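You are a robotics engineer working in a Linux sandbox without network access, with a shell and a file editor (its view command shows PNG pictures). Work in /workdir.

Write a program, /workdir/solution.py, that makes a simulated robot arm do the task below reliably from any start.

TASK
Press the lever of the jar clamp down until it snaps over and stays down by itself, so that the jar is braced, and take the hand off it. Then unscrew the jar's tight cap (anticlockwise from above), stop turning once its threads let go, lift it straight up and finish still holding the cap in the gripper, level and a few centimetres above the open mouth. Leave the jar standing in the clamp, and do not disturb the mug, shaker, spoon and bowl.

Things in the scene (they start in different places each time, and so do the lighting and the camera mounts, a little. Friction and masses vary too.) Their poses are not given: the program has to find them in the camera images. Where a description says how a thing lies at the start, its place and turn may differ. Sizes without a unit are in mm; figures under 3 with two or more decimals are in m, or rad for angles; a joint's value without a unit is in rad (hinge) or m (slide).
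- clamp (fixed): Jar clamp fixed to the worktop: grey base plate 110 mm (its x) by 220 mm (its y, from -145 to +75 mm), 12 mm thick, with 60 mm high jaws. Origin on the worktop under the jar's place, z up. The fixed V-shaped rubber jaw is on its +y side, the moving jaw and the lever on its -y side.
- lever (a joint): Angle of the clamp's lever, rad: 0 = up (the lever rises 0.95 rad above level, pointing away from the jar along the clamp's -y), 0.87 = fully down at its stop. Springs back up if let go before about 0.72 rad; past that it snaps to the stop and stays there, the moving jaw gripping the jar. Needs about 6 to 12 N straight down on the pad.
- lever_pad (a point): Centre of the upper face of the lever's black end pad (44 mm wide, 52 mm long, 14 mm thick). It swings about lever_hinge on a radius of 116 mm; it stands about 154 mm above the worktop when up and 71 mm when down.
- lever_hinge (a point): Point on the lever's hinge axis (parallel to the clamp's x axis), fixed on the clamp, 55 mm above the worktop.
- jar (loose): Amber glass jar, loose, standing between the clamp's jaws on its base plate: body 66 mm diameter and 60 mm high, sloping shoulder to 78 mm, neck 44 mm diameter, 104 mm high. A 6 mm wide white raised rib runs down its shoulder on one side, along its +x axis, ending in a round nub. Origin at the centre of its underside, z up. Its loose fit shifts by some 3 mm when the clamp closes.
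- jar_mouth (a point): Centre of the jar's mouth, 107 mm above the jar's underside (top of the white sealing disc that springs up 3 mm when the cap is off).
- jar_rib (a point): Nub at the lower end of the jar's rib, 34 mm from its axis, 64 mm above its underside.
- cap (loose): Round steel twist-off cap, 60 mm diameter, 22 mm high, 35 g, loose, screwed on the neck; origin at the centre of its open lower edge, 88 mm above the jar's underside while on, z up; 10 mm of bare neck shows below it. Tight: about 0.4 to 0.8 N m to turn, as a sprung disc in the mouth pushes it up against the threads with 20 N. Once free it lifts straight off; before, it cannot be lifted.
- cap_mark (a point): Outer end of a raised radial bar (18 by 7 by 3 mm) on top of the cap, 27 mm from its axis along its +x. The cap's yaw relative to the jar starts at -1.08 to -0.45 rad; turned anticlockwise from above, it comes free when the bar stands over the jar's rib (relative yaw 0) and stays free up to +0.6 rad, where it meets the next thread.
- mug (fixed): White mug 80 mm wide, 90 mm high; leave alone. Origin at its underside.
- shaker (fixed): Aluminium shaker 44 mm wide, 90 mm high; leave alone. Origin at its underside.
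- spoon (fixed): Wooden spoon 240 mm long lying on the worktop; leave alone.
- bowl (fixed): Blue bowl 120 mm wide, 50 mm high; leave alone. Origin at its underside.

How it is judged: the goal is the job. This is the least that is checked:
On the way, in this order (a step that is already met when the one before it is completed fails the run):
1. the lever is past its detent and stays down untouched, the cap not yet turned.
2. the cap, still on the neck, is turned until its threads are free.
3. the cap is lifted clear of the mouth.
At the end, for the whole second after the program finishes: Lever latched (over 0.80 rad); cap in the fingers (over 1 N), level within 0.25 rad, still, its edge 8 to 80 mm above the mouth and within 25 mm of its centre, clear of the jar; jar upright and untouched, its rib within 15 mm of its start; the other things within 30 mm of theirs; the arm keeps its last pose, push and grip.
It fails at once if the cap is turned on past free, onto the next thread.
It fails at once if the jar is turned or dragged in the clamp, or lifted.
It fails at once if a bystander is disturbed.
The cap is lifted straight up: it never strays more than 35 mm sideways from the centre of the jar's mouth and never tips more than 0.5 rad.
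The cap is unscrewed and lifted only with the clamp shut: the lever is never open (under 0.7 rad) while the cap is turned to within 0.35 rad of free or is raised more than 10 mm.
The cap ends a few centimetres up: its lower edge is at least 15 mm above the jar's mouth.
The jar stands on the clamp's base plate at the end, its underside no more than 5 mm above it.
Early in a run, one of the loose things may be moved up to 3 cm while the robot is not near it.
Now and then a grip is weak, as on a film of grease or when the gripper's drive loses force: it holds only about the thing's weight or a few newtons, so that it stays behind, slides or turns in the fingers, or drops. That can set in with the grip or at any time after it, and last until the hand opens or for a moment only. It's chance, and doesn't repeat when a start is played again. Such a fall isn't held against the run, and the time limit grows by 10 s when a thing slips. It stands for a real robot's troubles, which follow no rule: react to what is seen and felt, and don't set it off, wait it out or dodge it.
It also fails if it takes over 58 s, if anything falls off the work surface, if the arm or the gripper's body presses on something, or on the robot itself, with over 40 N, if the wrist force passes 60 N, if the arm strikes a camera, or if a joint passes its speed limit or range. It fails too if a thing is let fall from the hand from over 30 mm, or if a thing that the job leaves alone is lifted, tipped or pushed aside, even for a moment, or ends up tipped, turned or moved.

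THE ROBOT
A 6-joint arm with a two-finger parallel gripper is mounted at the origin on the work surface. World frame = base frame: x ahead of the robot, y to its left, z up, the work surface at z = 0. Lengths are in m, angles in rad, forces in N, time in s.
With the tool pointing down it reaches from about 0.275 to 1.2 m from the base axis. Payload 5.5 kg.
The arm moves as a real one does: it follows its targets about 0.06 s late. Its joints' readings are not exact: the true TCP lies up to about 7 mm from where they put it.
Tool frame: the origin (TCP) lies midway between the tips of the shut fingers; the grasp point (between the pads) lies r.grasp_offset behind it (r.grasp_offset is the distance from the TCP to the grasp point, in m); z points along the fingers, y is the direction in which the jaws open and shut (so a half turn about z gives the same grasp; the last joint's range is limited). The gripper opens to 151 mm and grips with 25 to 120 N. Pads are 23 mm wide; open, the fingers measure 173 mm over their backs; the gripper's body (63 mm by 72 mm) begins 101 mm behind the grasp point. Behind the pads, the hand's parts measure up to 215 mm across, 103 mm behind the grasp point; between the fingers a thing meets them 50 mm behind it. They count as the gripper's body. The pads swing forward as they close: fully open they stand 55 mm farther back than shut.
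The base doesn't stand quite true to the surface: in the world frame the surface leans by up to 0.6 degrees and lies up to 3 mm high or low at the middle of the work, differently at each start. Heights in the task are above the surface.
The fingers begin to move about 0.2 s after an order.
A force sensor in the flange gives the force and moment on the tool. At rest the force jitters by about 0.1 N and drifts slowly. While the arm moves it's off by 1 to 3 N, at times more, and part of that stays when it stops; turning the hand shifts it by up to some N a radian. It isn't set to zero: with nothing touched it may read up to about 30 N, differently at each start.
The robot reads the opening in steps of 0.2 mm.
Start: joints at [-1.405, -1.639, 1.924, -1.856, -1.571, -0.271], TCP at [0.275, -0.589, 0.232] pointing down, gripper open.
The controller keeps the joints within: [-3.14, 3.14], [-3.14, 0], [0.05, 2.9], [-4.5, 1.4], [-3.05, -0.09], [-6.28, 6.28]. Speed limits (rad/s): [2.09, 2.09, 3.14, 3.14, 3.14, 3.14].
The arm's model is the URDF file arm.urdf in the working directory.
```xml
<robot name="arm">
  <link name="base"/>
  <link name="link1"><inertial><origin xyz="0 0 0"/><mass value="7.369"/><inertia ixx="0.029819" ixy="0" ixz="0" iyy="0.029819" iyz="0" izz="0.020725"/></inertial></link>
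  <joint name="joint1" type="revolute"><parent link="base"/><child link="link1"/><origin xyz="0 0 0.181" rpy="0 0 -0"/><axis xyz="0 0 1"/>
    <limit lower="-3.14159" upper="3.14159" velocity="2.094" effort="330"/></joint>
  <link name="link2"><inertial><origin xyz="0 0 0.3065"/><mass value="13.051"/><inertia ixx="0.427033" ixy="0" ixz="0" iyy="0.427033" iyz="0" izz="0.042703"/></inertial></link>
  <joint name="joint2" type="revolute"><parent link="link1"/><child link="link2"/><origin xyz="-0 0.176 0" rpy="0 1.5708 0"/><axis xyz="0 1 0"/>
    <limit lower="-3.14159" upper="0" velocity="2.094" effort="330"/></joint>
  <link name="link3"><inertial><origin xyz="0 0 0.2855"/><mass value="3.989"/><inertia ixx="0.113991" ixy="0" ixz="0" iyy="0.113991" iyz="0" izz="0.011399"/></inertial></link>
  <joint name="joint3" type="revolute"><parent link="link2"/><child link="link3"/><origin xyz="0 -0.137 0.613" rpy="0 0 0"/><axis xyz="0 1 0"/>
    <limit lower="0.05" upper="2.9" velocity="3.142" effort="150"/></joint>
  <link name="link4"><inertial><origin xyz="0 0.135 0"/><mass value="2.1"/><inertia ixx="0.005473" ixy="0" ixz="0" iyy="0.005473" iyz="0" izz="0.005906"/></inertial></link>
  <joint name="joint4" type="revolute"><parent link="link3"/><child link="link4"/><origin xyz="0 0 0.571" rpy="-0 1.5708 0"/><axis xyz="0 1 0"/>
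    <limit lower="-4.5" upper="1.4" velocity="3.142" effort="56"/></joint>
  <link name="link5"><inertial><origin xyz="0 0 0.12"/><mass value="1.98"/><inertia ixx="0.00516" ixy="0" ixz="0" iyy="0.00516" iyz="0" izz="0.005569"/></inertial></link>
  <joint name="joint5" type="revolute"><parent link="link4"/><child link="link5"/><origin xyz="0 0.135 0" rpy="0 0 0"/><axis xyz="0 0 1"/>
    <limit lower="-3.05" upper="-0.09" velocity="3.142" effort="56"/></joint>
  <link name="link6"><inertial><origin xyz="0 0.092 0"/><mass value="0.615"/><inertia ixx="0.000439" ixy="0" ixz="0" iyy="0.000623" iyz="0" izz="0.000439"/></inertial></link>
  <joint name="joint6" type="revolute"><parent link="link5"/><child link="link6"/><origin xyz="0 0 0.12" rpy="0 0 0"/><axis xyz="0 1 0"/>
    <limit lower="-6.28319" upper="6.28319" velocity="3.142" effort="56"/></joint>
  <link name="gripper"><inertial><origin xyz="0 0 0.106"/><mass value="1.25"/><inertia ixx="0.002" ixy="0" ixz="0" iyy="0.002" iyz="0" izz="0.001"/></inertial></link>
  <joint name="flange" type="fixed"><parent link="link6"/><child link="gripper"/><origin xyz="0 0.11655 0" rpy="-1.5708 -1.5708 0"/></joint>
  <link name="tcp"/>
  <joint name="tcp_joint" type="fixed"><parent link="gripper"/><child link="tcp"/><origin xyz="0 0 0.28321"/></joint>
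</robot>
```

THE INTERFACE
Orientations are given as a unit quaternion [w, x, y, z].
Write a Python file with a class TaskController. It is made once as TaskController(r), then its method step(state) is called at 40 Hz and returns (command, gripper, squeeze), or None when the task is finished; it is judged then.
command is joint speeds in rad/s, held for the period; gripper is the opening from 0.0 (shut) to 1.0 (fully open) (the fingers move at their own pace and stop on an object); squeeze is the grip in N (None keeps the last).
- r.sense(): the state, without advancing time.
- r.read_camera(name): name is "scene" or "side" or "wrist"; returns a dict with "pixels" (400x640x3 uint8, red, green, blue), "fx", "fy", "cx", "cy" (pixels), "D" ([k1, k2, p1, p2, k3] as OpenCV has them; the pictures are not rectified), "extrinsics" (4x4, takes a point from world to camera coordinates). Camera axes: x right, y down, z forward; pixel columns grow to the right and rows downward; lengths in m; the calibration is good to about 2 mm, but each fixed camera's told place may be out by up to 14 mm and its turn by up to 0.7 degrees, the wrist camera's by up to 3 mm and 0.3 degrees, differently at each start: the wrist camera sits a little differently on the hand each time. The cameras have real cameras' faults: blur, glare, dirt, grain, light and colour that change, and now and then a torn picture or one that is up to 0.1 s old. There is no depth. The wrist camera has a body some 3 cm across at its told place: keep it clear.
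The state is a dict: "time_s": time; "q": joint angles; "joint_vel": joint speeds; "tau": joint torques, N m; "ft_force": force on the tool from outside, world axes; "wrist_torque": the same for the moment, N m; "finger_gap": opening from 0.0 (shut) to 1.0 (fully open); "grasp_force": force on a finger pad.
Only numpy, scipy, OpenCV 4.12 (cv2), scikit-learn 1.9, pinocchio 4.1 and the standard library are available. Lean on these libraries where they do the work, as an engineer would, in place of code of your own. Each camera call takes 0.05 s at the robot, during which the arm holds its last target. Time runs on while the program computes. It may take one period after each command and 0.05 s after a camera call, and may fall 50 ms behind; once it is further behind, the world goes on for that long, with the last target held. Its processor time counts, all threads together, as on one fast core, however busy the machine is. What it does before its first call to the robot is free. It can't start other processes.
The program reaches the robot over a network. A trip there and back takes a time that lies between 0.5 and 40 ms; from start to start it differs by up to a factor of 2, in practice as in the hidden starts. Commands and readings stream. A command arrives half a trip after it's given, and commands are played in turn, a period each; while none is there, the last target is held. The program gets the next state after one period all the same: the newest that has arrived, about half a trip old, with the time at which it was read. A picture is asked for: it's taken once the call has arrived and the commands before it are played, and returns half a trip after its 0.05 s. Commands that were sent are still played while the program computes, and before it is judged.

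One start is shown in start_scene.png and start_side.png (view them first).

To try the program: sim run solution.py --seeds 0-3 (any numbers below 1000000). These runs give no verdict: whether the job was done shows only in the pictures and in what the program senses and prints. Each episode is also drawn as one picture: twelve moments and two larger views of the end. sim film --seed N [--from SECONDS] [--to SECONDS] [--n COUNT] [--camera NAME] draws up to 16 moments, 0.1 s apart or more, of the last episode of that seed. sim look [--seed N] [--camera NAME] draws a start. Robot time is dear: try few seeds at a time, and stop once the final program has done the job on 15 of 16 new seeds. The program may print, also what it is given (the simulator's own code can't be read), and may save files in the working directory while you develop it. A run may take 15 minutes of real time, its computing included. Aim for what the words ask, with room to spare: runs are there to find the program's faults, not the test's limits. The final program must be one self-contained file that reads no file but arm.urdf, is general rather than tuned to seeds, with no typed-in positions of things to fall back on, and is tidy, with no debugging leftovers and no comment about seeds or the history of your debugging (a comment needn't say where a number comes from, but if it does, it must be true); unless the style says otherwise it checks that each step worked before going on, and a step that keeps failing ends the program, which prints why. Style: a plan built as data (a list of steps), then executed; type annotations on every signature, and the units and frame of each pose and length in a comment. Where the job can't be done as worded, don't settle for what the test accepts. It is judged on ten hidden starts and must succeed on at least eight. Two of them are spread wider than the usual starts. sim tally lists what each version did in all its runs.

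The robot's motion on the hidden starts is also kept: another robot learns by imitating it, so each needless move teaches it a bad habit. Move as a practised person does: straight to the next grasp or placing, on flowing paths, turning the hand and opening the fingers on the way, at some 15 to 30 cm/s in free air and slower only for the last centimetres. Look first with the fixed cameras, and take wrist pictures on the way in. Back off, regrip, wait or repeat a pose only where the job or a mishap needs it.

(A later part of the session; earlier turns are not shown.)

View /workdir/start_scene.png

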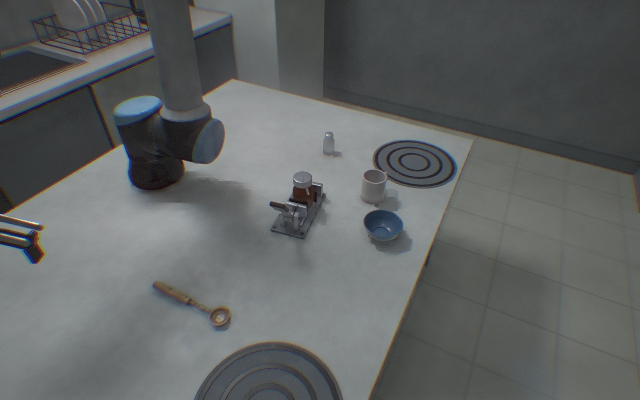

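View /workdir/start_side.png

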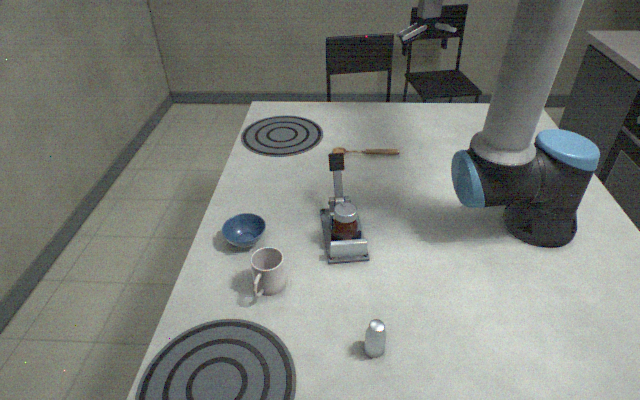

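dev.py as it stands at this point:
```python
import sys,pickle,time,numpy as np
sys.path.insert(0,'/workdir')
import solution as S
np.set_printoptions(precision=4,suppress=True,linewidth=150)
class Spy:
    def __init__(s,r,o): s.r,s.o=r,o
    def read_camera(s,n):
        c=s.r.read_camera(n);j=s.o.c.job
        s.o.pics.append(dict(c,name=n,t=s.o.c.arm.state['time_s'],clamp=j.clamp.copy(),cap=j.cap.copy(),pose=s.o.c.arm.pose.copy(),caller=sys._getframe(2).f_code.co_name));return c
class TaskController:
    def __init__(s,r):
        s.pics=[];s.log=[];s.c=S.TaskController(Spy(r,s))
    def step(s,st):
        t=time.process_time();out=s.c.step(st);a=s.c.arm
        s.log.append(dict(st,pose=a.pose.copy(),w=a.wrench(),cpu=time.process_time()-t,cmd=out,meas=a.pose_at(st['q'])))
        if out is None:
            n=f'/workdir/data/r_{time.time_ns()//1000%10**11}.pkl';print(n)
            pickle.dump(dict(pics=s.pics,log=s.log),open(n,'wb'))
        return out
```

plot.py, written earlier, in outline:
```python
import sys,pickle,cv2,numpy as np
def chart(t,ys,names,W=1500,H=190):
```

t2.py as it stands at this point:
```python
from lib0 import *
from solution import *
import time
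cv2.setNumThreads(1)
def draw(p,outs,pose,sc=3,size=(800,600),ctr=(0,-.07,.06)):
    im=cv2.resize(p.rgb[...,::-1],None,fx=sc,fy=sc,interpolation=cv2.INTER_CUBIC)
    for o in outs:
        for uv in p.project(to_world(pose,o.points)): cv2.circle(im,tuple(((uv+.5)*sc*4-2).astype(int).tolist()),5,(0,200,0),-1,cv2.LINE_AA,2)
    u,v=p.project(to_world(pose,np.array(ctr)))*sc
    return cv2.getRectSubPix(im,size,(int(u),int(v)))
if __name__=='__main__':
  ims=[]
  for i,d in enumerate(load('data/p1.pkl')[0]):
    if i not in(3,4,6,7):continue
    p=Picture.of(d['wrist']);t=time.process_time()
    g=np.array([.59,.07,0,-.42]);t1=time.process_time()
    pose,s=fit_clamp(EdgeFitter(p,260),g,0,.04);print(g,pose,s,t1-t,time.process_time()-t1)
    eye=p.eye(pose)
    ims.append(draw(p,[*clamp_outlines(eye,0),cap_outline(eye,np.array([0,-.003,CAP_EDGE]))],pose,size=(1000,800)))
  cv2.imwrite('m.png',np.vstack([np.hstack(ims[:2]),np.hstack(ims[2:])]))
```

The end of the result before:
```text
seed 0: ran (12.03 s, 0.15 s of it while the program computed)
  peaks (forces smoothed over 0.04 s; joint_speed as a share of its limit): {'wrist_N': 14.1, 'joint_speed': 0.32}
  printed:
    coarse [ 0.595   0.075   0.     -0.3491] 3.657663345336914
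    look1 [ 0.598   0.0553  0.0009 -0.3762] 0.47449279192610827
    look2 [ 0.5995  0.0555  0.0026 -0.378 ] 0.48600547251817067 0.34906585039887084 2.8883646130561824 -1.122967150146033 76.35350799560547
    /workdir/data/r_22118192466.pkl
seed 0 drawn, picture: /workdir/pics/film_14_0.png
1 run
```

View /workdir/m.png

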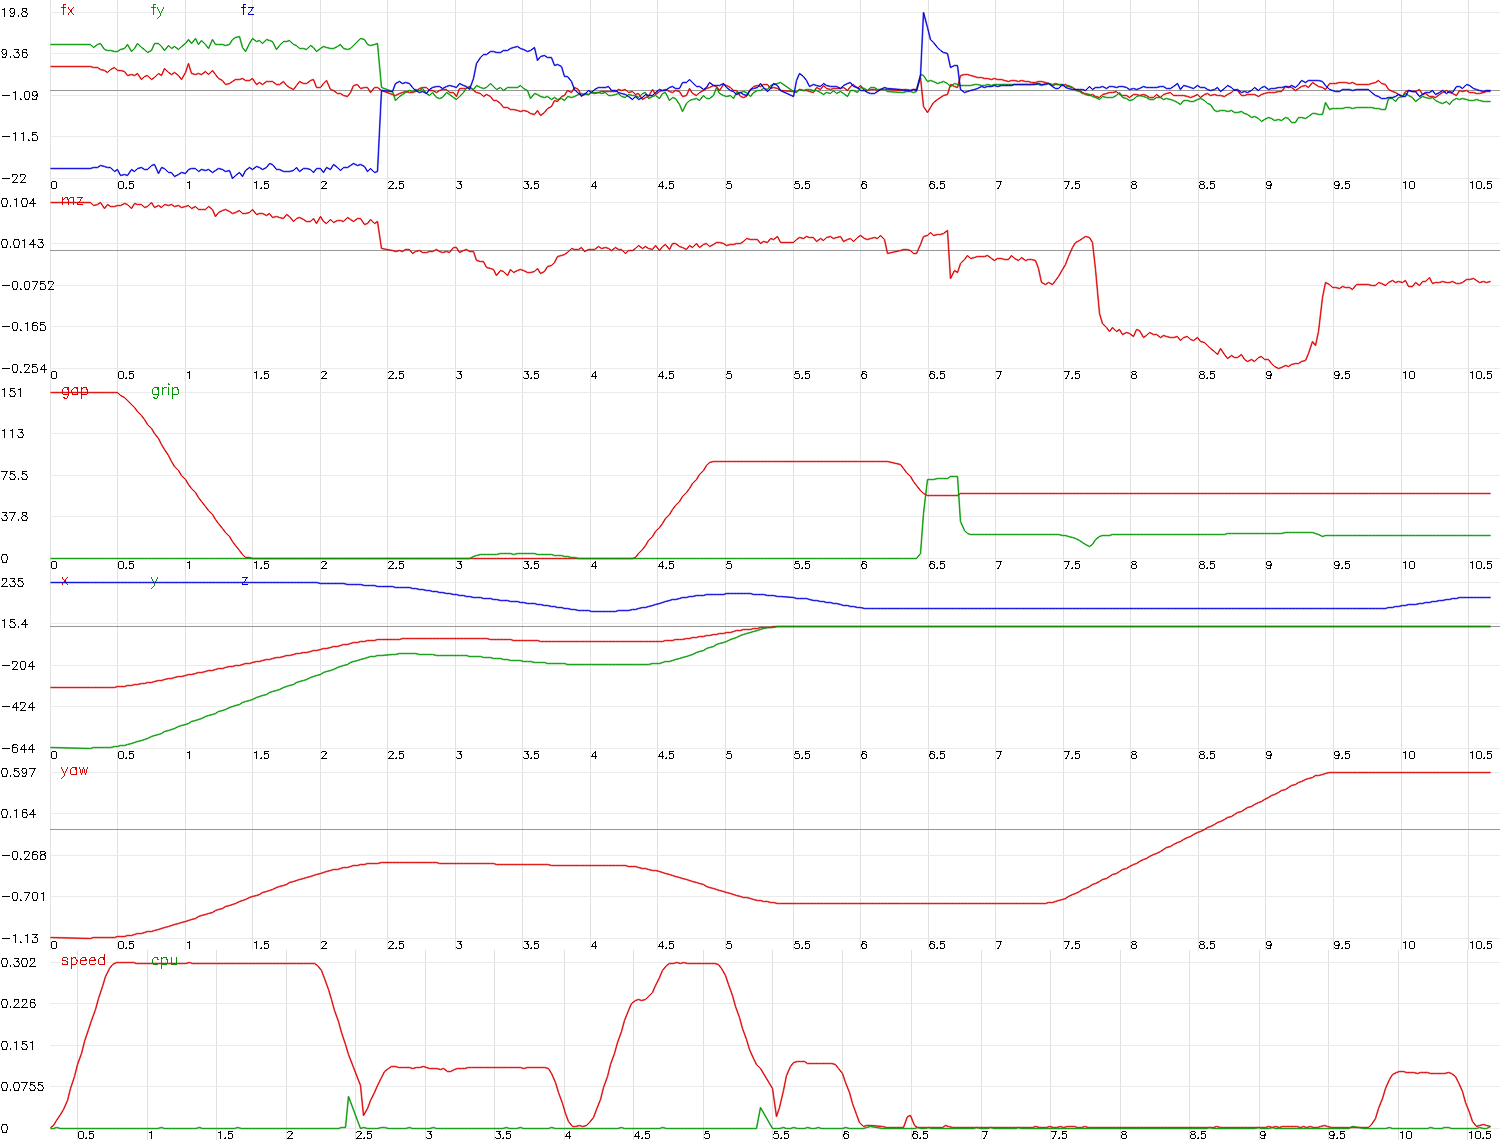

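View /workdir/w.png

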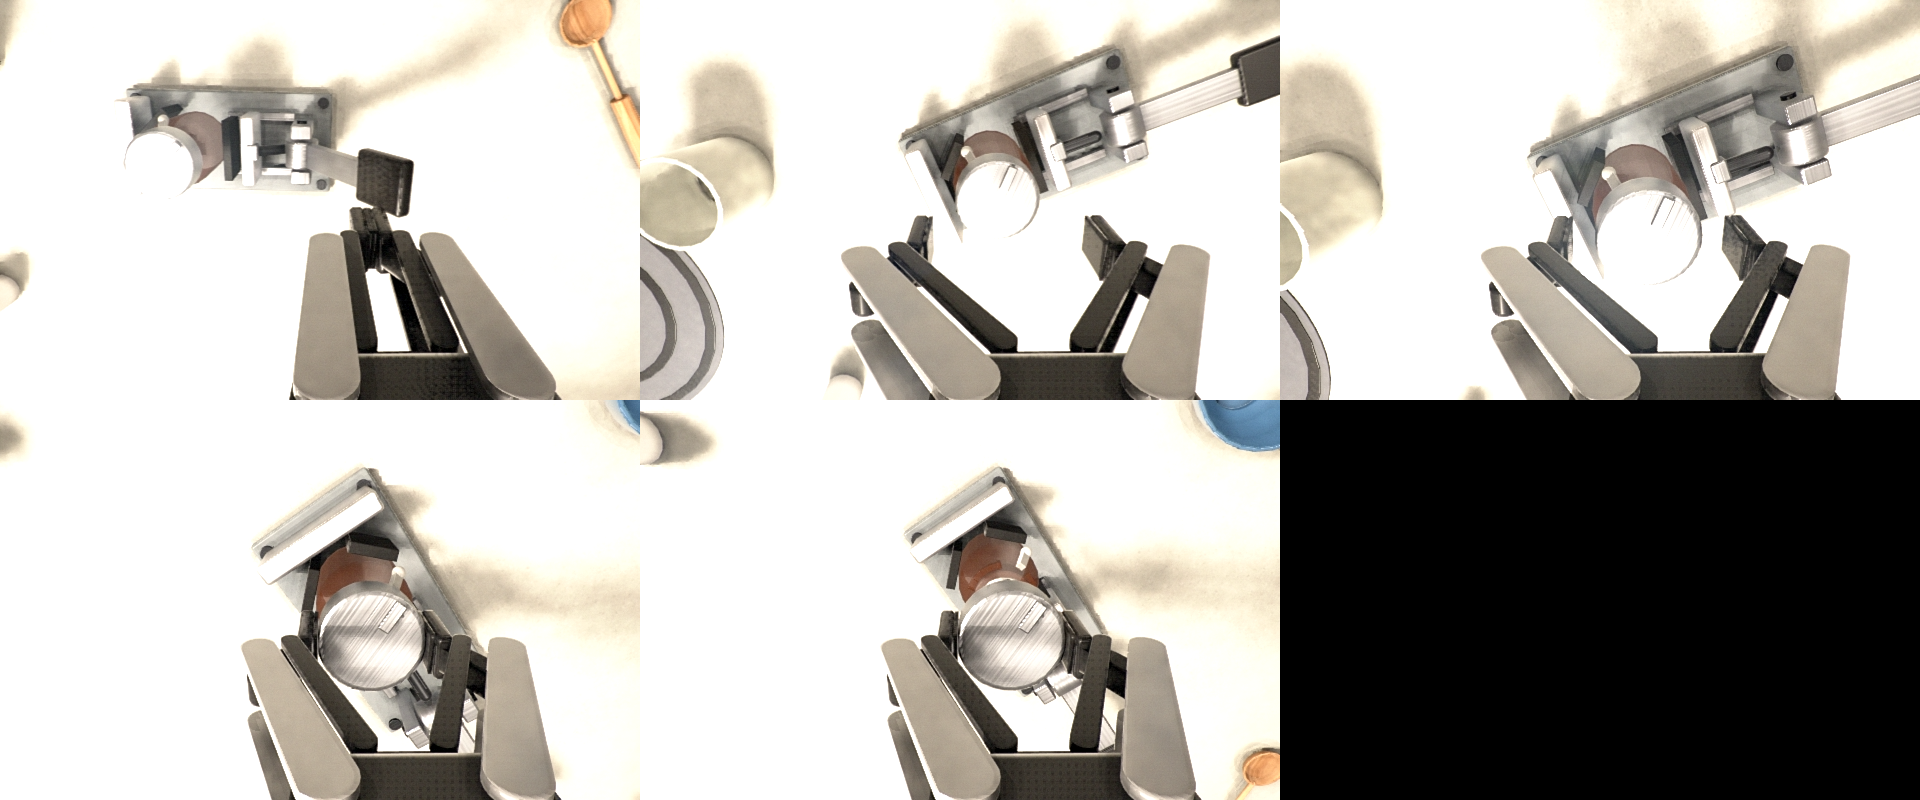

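```bash
cd /workdir; sim run dev.py --seeds 1-3; python - <<'E'
from plot import *
import glob
ims=[]
for f in sorted(glob.glob('data/r_*')):
    d=pickle.load(open(f,'rb'));t0=d['pics'][4]['t']-.2
    L=[l for l in d['log'] if t0<=l['time_s']];g=lambda k:np.array([l[k] for l in L]);t=g('time_s');w=g('w');m=g('meas')
    ims.append(np.vstack([chart(t,w[:,:3].T,['fx','fy','fz '+f],W=950),chart(t,[w[:,3]],['mz'],W=950),chart(t,[g('finger_gap')*151,g('grasp_force')],['gap','grip'],W=950),chart(t,np.clip((m[:,:3]-m[0,:3])*1000,-8,8).T,['x','y','z'],W=950)]))
cv2.imwrite('m.png',np.vstack([np.hstack(ims[:2]),np.hstack(ims[2:4])]))
E
```

View /workdir/m.png

View /workdir/pics/film_14_0.png

```text
seed 1: ran (12.22 s, 0.15 s of it while the program computed)
  peaks (forces smoothed over 0.04 s; joint_speed as a share of its limit): {'wrist_N': 19.87, 'joint_speed': 0.27}
  printed:
    coarse [0.58   0.205  0.     0.7854] 4.386438369750977
    look1 [ 0.5748  0.2045 -0.0011  0.8098] 0.5963930724707442
    look2 [0.5755 0.2069 0.     0.8039] 0.6561214539516176 -0.10471975511965548 5.399901727835337 -0.7515568886606672 111.21245574951172
    /workdir/data/r_22152737704.pkl
seed 2: ran (12.07 s, 0.16 s of it while the program computed)
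  peaks (forces smoothed over 0.04 s; joint_speed as a share of its limit): {'wrist_N': 19.48, 'joint_speed': 0.32}
  printed:
    coarse [ 0.585   0.11    0.     -0.1745] 4.535698890686035
    look1 [ 0.581   0.089  -0.0029 -0.202 ] 0.6113644708826463
    look2 [ 0.5813  0.0908 -0.0017 -0.2058] 0.6389720919725209 -0.5585053606381818 4.963750918706258 -1.033382688260596 30.56223487854004
    /workdir/data/r_22151825184.pkl
seed 3: ran (11.42 s, 0.14 s of it while the program computed)
  peaks (forces smoothed over 0.04 s; joint_speed as a share of its limit): {'wrist_N': 22.87, 'joint_speed': 0.26}
  printed:
    coarse [ 0.585  -0.0275  0.      0.1745] 4.865762710571289
    look1 [ 0.5803 -0.027  -0.0035  0.1847] 0.6190196527378447
    look2 [ 0.5825 -0.0268 -0.0012  0.1763] 0.6334638979124776 -0.4537856055185219 6.400000095367432 -0.7871960943420215 65.14348602294922
    /workdir/data/r_22151621190.pkl
seed 1 drawn, picture: /workdir/pics/film_17_1.png
seed 2 drawn, picture: /workdir/pics/film_17_2.png
seed 3 drawn, picture: /workdir/pics/film_17_3.png
3 run
```

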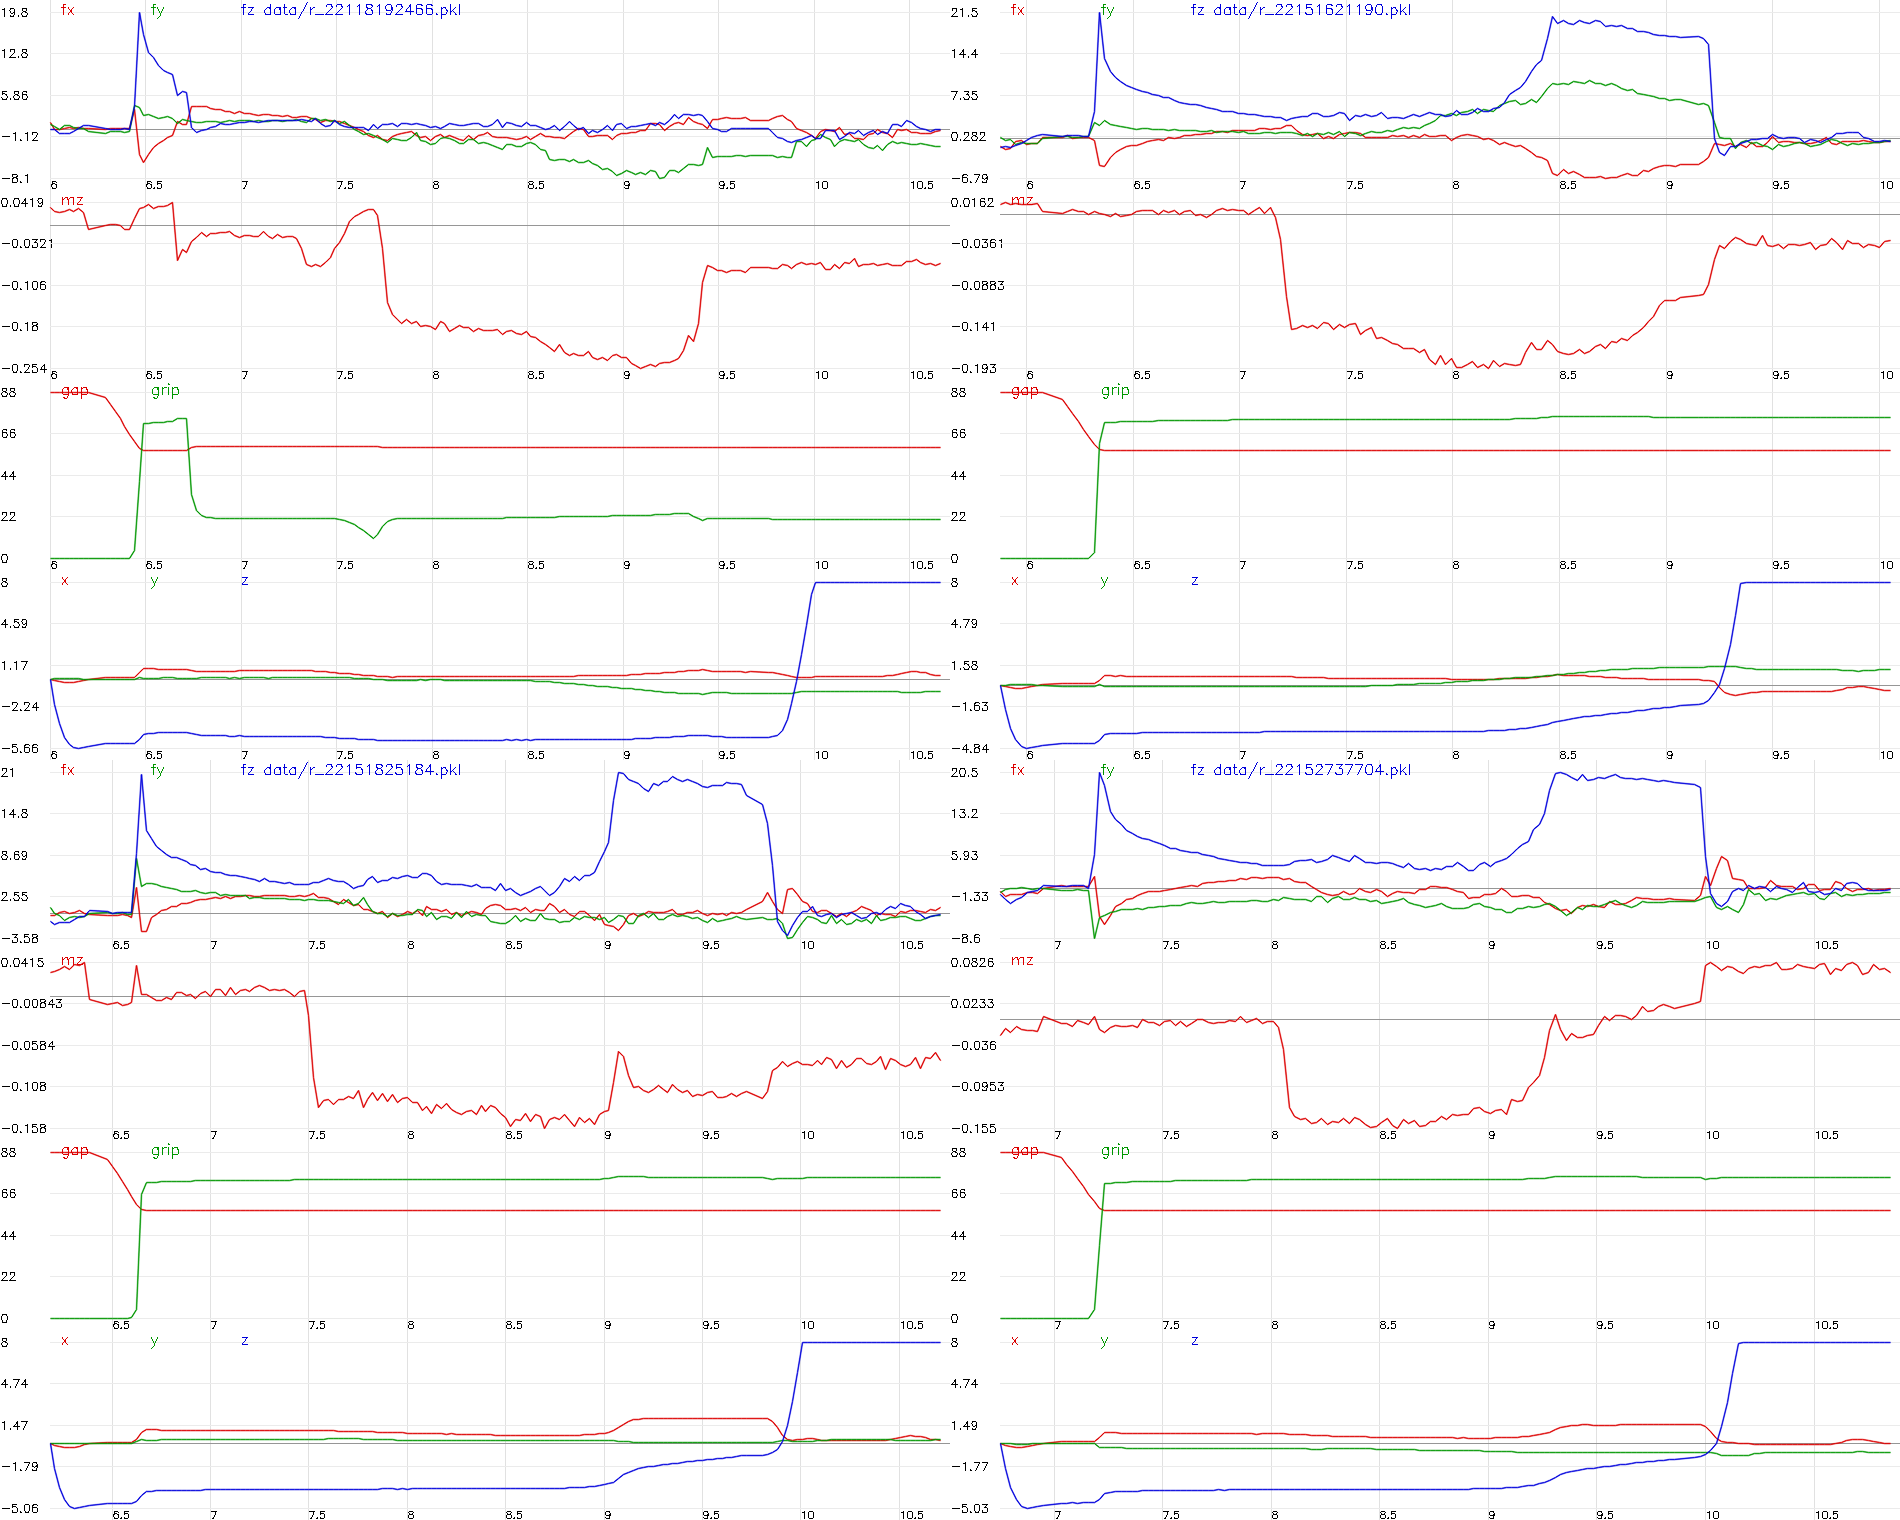

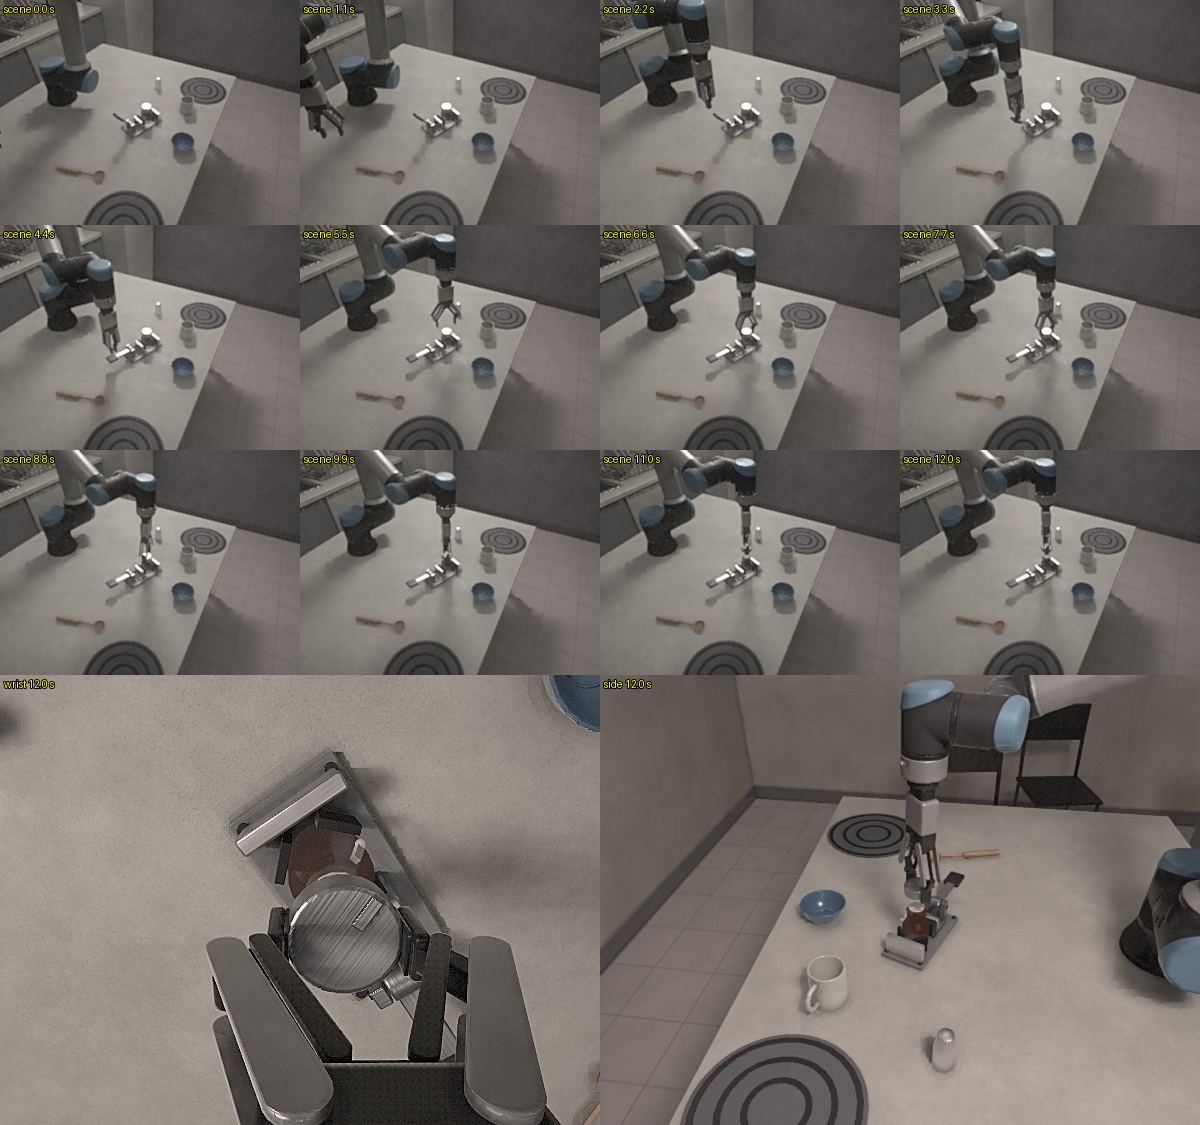

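```bash
cd /workdir; cat > t3.py <<'E'
from t2 import *
import sys
ims=[]
for f in sorted(glob.glob('data/r_*')):
    d=pickle.load(open(f,'rb'));P=d['pics'];p=[Picture.of(c) for c in P]
    c1,c2=P[3]['clamp'],P[4]['clamp']
    rib=AZIMUTHS[rib_evidence(p[3],c2,265).argmax()];rib1=rib_evidence(p[2],c1-np.append(rot_z(c1[3])[:,1]*.003,0),205);rib3=rib_evidence(p[4],c2,265);rib4=rib_evidence(p[5],c2,265)
    top=to_world(c2,(0,0,.122))
    b=[bar_heading(p[i],top) for i in(3,4,5)]
    rel=[(x[0]-c2[3]-rib+1.9)%np.pi-1.9 for x in b]
    L=[l for l in d['log'] if l['time_s']>P[4]['t']+1];y0=L[0]['meas'][3]
    r=[next((l['meas'][3]-y0 for l in L if l['w'][2]>th),np.nan) for th in(8,12,16)]
    print(f,'rib',np.array([AZIMUTHS[rib1.argmax()],rib,AZIMUTHS[rib3.argmax()],AZIMUTHS[rib4.argmax()]]),'rel',np.array(rel),[round(x[1]) for x in b],'rel@felt',np.array(r)+rel[0],'turned',L[-1]['meas'][3]-y0)
    print('  rest fit',fit_clamp(EdgeFitter(p[4],215),c2,.87,.008)[0]-c2,fit_clamp(EdgeFitter(p[5],215),c2,.87,.008)[0]-c2)
    row=[]
    for i,c,lev in((2,c1,0),(3,c2,.87)):
        eye=p[i].eye(c);row.append(draw(p[i],[*clamp_outlines(eye,lev),cap_outline(eye,np.array([0,-.003*(lev==0),CAP_EDGE]))],c,sc=2.8,size=(1000,520),ctr=(0,-.08,.07)))
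    ims.append(np.hstack(row))
cv2.imwrite('m.png',np.vstack(ims[-4:]))
E
OMP_NUM_THREADS=1 python t3.py
```

View /workdir/m.png

```text
data/r_22118192466.pkl rib [0.384  0.3142 0.3142 0.2793] rel [-1.0881 -1.0881  0.0988] [76, 137, 79] rel@felt [nan nan nan] turned 1.3733589596643028
  rest fit [ 0.0005 -0.0004  0.0018 -0.0001] [-0.0008 -0.0038 -0.0046 -0.0151]
data/r_22151621190.pkl rib [-0.4887 -0.4538 -0.4887 -0.4189] rel [-0.7872 -0.7697  0.26  ] [65, 239, 160] rel@felt [-0.0953 -0.0252  0.0098] turned 1.0377411939718248
  rest fit [-0.0011  0.0002  0.0026  0.0099] [ 0.0004 -0.0003  0.0033 -0.0014]
data/r_22151825184.pkl rib [-0.5585 -0.5585 -0.5585 -0.1396] rel [-1.0334 -1.0334  0.2407] [31, 74, 385] rel@felt [-0.0617 -0.0267 -0.0267] turned 1.2838596395782838
  rest fit [-0.0001  0.0003  0.0017  0.0026] [ 0.0011 -0.0038 -0.0029  0.0055]
data/r_22152737704.pkl rib [-0.1047 -0.1396 -0.1396 -0.1047] rel [-0.7167 -0.7341  0.2782] [111, 303, 19] rel@felt [-0.0074  0.0451  0.0626] turned 1.000719840166416
  rest fit [0.0001 0.0005 0.0032 0.0052] [-0.0004 -0.0008  0.0044 -0.0018]
```

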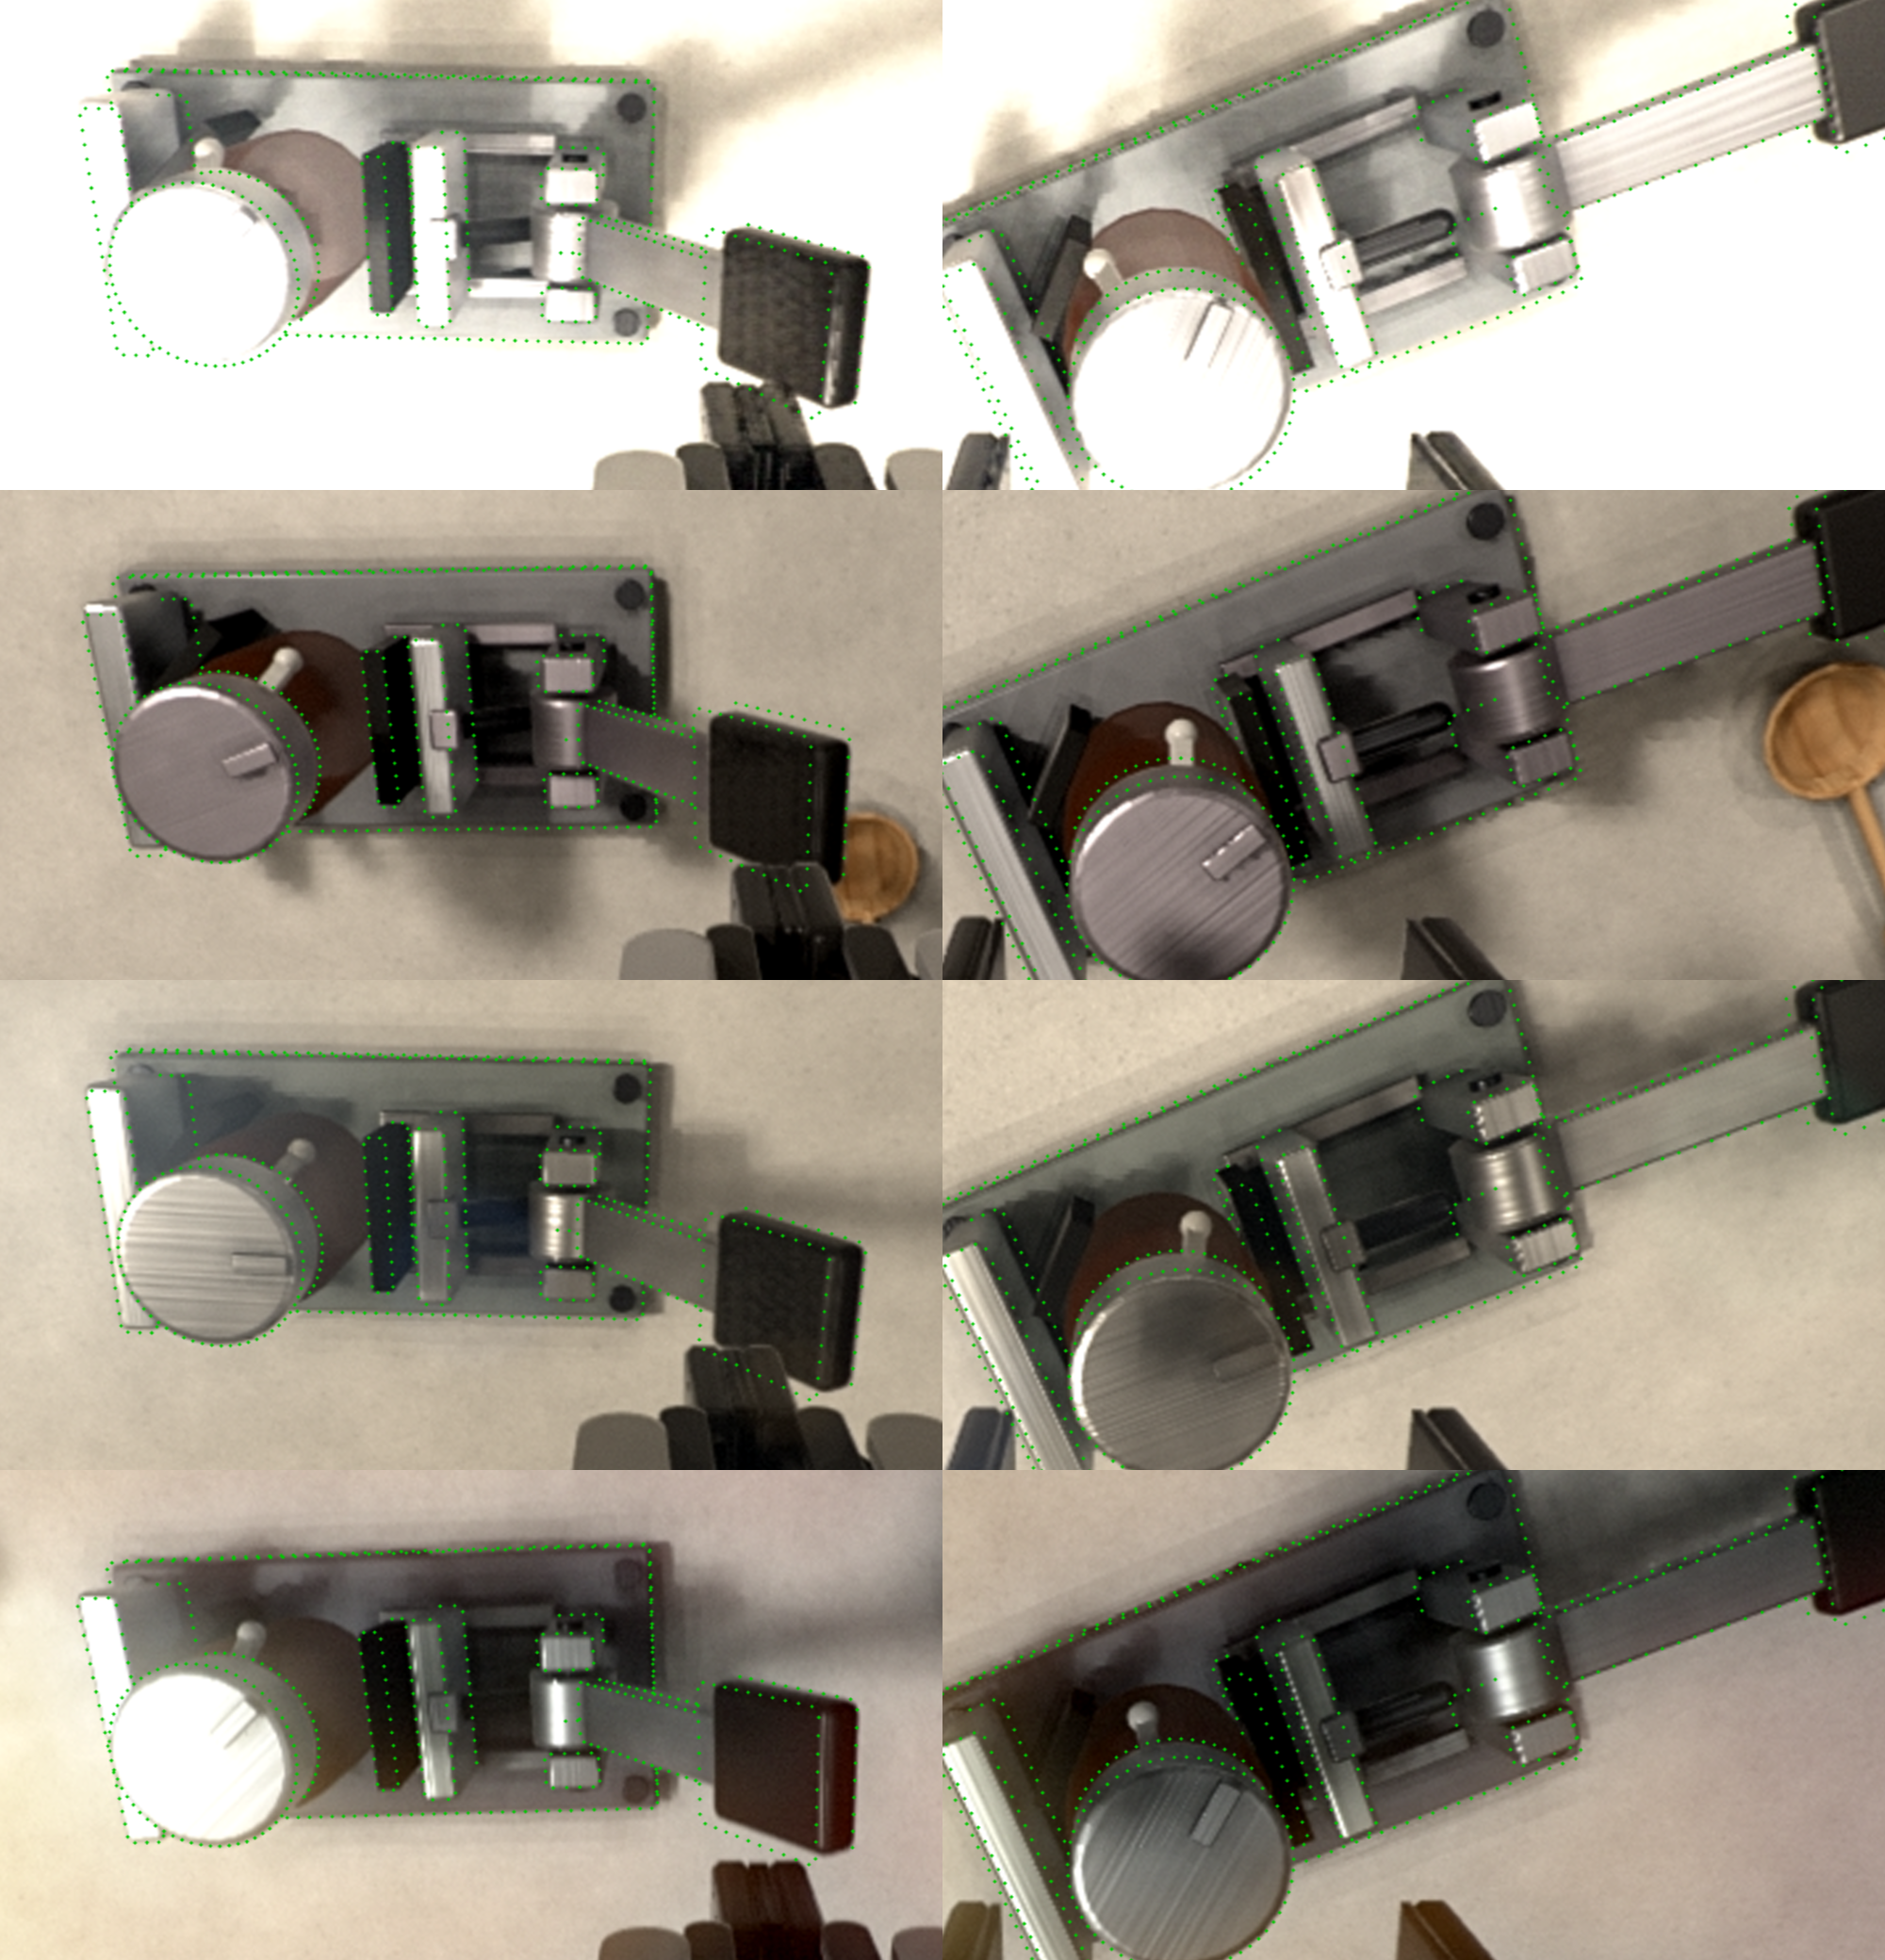

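```bash
cd /workdir; cat > t4.py <<'E'
from t2 import *
D=load('data/s_*');ims=[]
for d in D:
    im=d['wrist']['pixels'][...,::-1]
    r=[cv2.resize(im[235:305,u:u+70],None,fx=3,fy=3,interpolation=cv2.INTER_CUBIC) for u in(170,510)]
    for x in r: x[:,::30]=(0,0,255);x[::30]=(0,0,255)
    ims.append(np.hstack(r))
cv2.imwrite('m.png',np.vstack([np.hstack(ims[i:i+4]) for i in(0,4,8)]))
# model calibration
from scipy.optimize import differential_evolution as de
V=[]
for f in sorted(glob.glob('data/r_*')):
    P=pickle.load(open(f,'rb'))['pics']
    V+=[(EdgeFitter(Picture.of(P[2])),P[3]['clamp'],0),(EdgeFitter(Picture.of(P[3]),230),P[4]['clamp'],.87)]
def opt(name,mk,x0,rng=.005):
    x=np.array(x0,float)
    def sc(x):
        s=0
        for f,c,l in V:
            o=f.in_view(mk(x,l,f.picture.eye(c)),c);px,n=f.trace(o,c);s+=f.contrast(sample(f.gradient,px[None])[0],n).mean()
        return s/len(V)
    s0=sc(x)
    for it in range(3):
        for i in range(len(x)):
            c=[x+np.eye(len(x))[i]*e for e in np.arange(-rng,rng+1e-6,.0005)/(it+1)];x=max(c,key=sc)
    print(name,np.array(x0)*1e3,x*1e3,s0,sc(x))
def vis(b,e):
    o=b.outline(e);return o.where(~jar_hides(o.points,e,0))
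opt('pad',lambda x,l,e:vis(Box((-x[0],x[1],x[2]),(x[0],x[3],x[4]),HINGE,lever_axes(l)),e),[.021,.092,-.007,.14,.005])
opt('bar',lambda x,l,e:vis(Box((-x[0],.012,x[1]),(x[0],.09,x[2]),HINGE,lever_axes(l)),e),[.011,-.004,.004])
opt('steel',lambda x,l,e:vis(Box((-x[0],x[1],x[2]),(x[0],x[3],x[4]),np.array([0,x[5]*l/.87,0])),e),[.034,-.069,.016,-.057,.061,.009],.003)
opt('rubber',lambda x,l,e:vis(Box((-x[0],x[1],x[2]),(x[0],x[3],x[4]),np.array([0,x[5]*l/.87,0])),e),[.03,-.047,.02,-.039,.06,.006],.003)
opt('fixed',lambda x,l,e:vis(Box((-x[0],x[1],.012),(x[0],x[2],x[3])),e),[.046,.044,.058,.068],.003)
opt('post',lambda x,l,e:vis(Box((x[0],x[1],.012),(x[2],x[3],x[4])),e)+vis(Box((-x[2],x[1],.012),(-x[0],x[3],x[4])),e),[.0155,-.125,.0285,-.105,.068],.003)
opt('cap',lambda x,l,e:cap_outline(e,np.array([x[0],x[1] if l else x[2],x[3]])),[0,0,-.003,.1],.003)
E
OMP_NUM_THREADS=1 python t4.py
```

View /workdir/m.png

```text
pad [ 21.  92.  -7. 140.   5.] [ 21.25    94.1667  -1.1667 144.75     4.1667] 0.6185865267329003 0.7446797398342588
bar [11. -4.  4.] [10.75   -5.8333  4.25  ] 0.45801314020656136 0.4795745675141434
steel [ 34. -69.  16. -57.  61.   9.] [ 33.25   -68.5     11.25   -57.      60.0833   9.    ] 0.6550031730425054 0.6975725479021488
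rubber [ 30. -47.  20. -39.  60.   6.] [ 29.25   -45.8333  17.0833 -39.      58.75     6.    ] 0.6275387464062155 0.6726417678546385
fixed [46. 44. 58. 68.] [46.1667 46.4167 58.5833 65.25  ] 0.381004068911402 0.5679206564166709
post [  15.5 -125.    28.5 -105.    68. ] [  16.     -124.75     27.6667 -106.75     69.    ] 0.46935751977984475 0.6164582806489906
cap [  0.   0.  -3. 100.] [-1.1667  0.25   -1.1667 98.25  ] 0.468597174651318 0.5359090082758166
```

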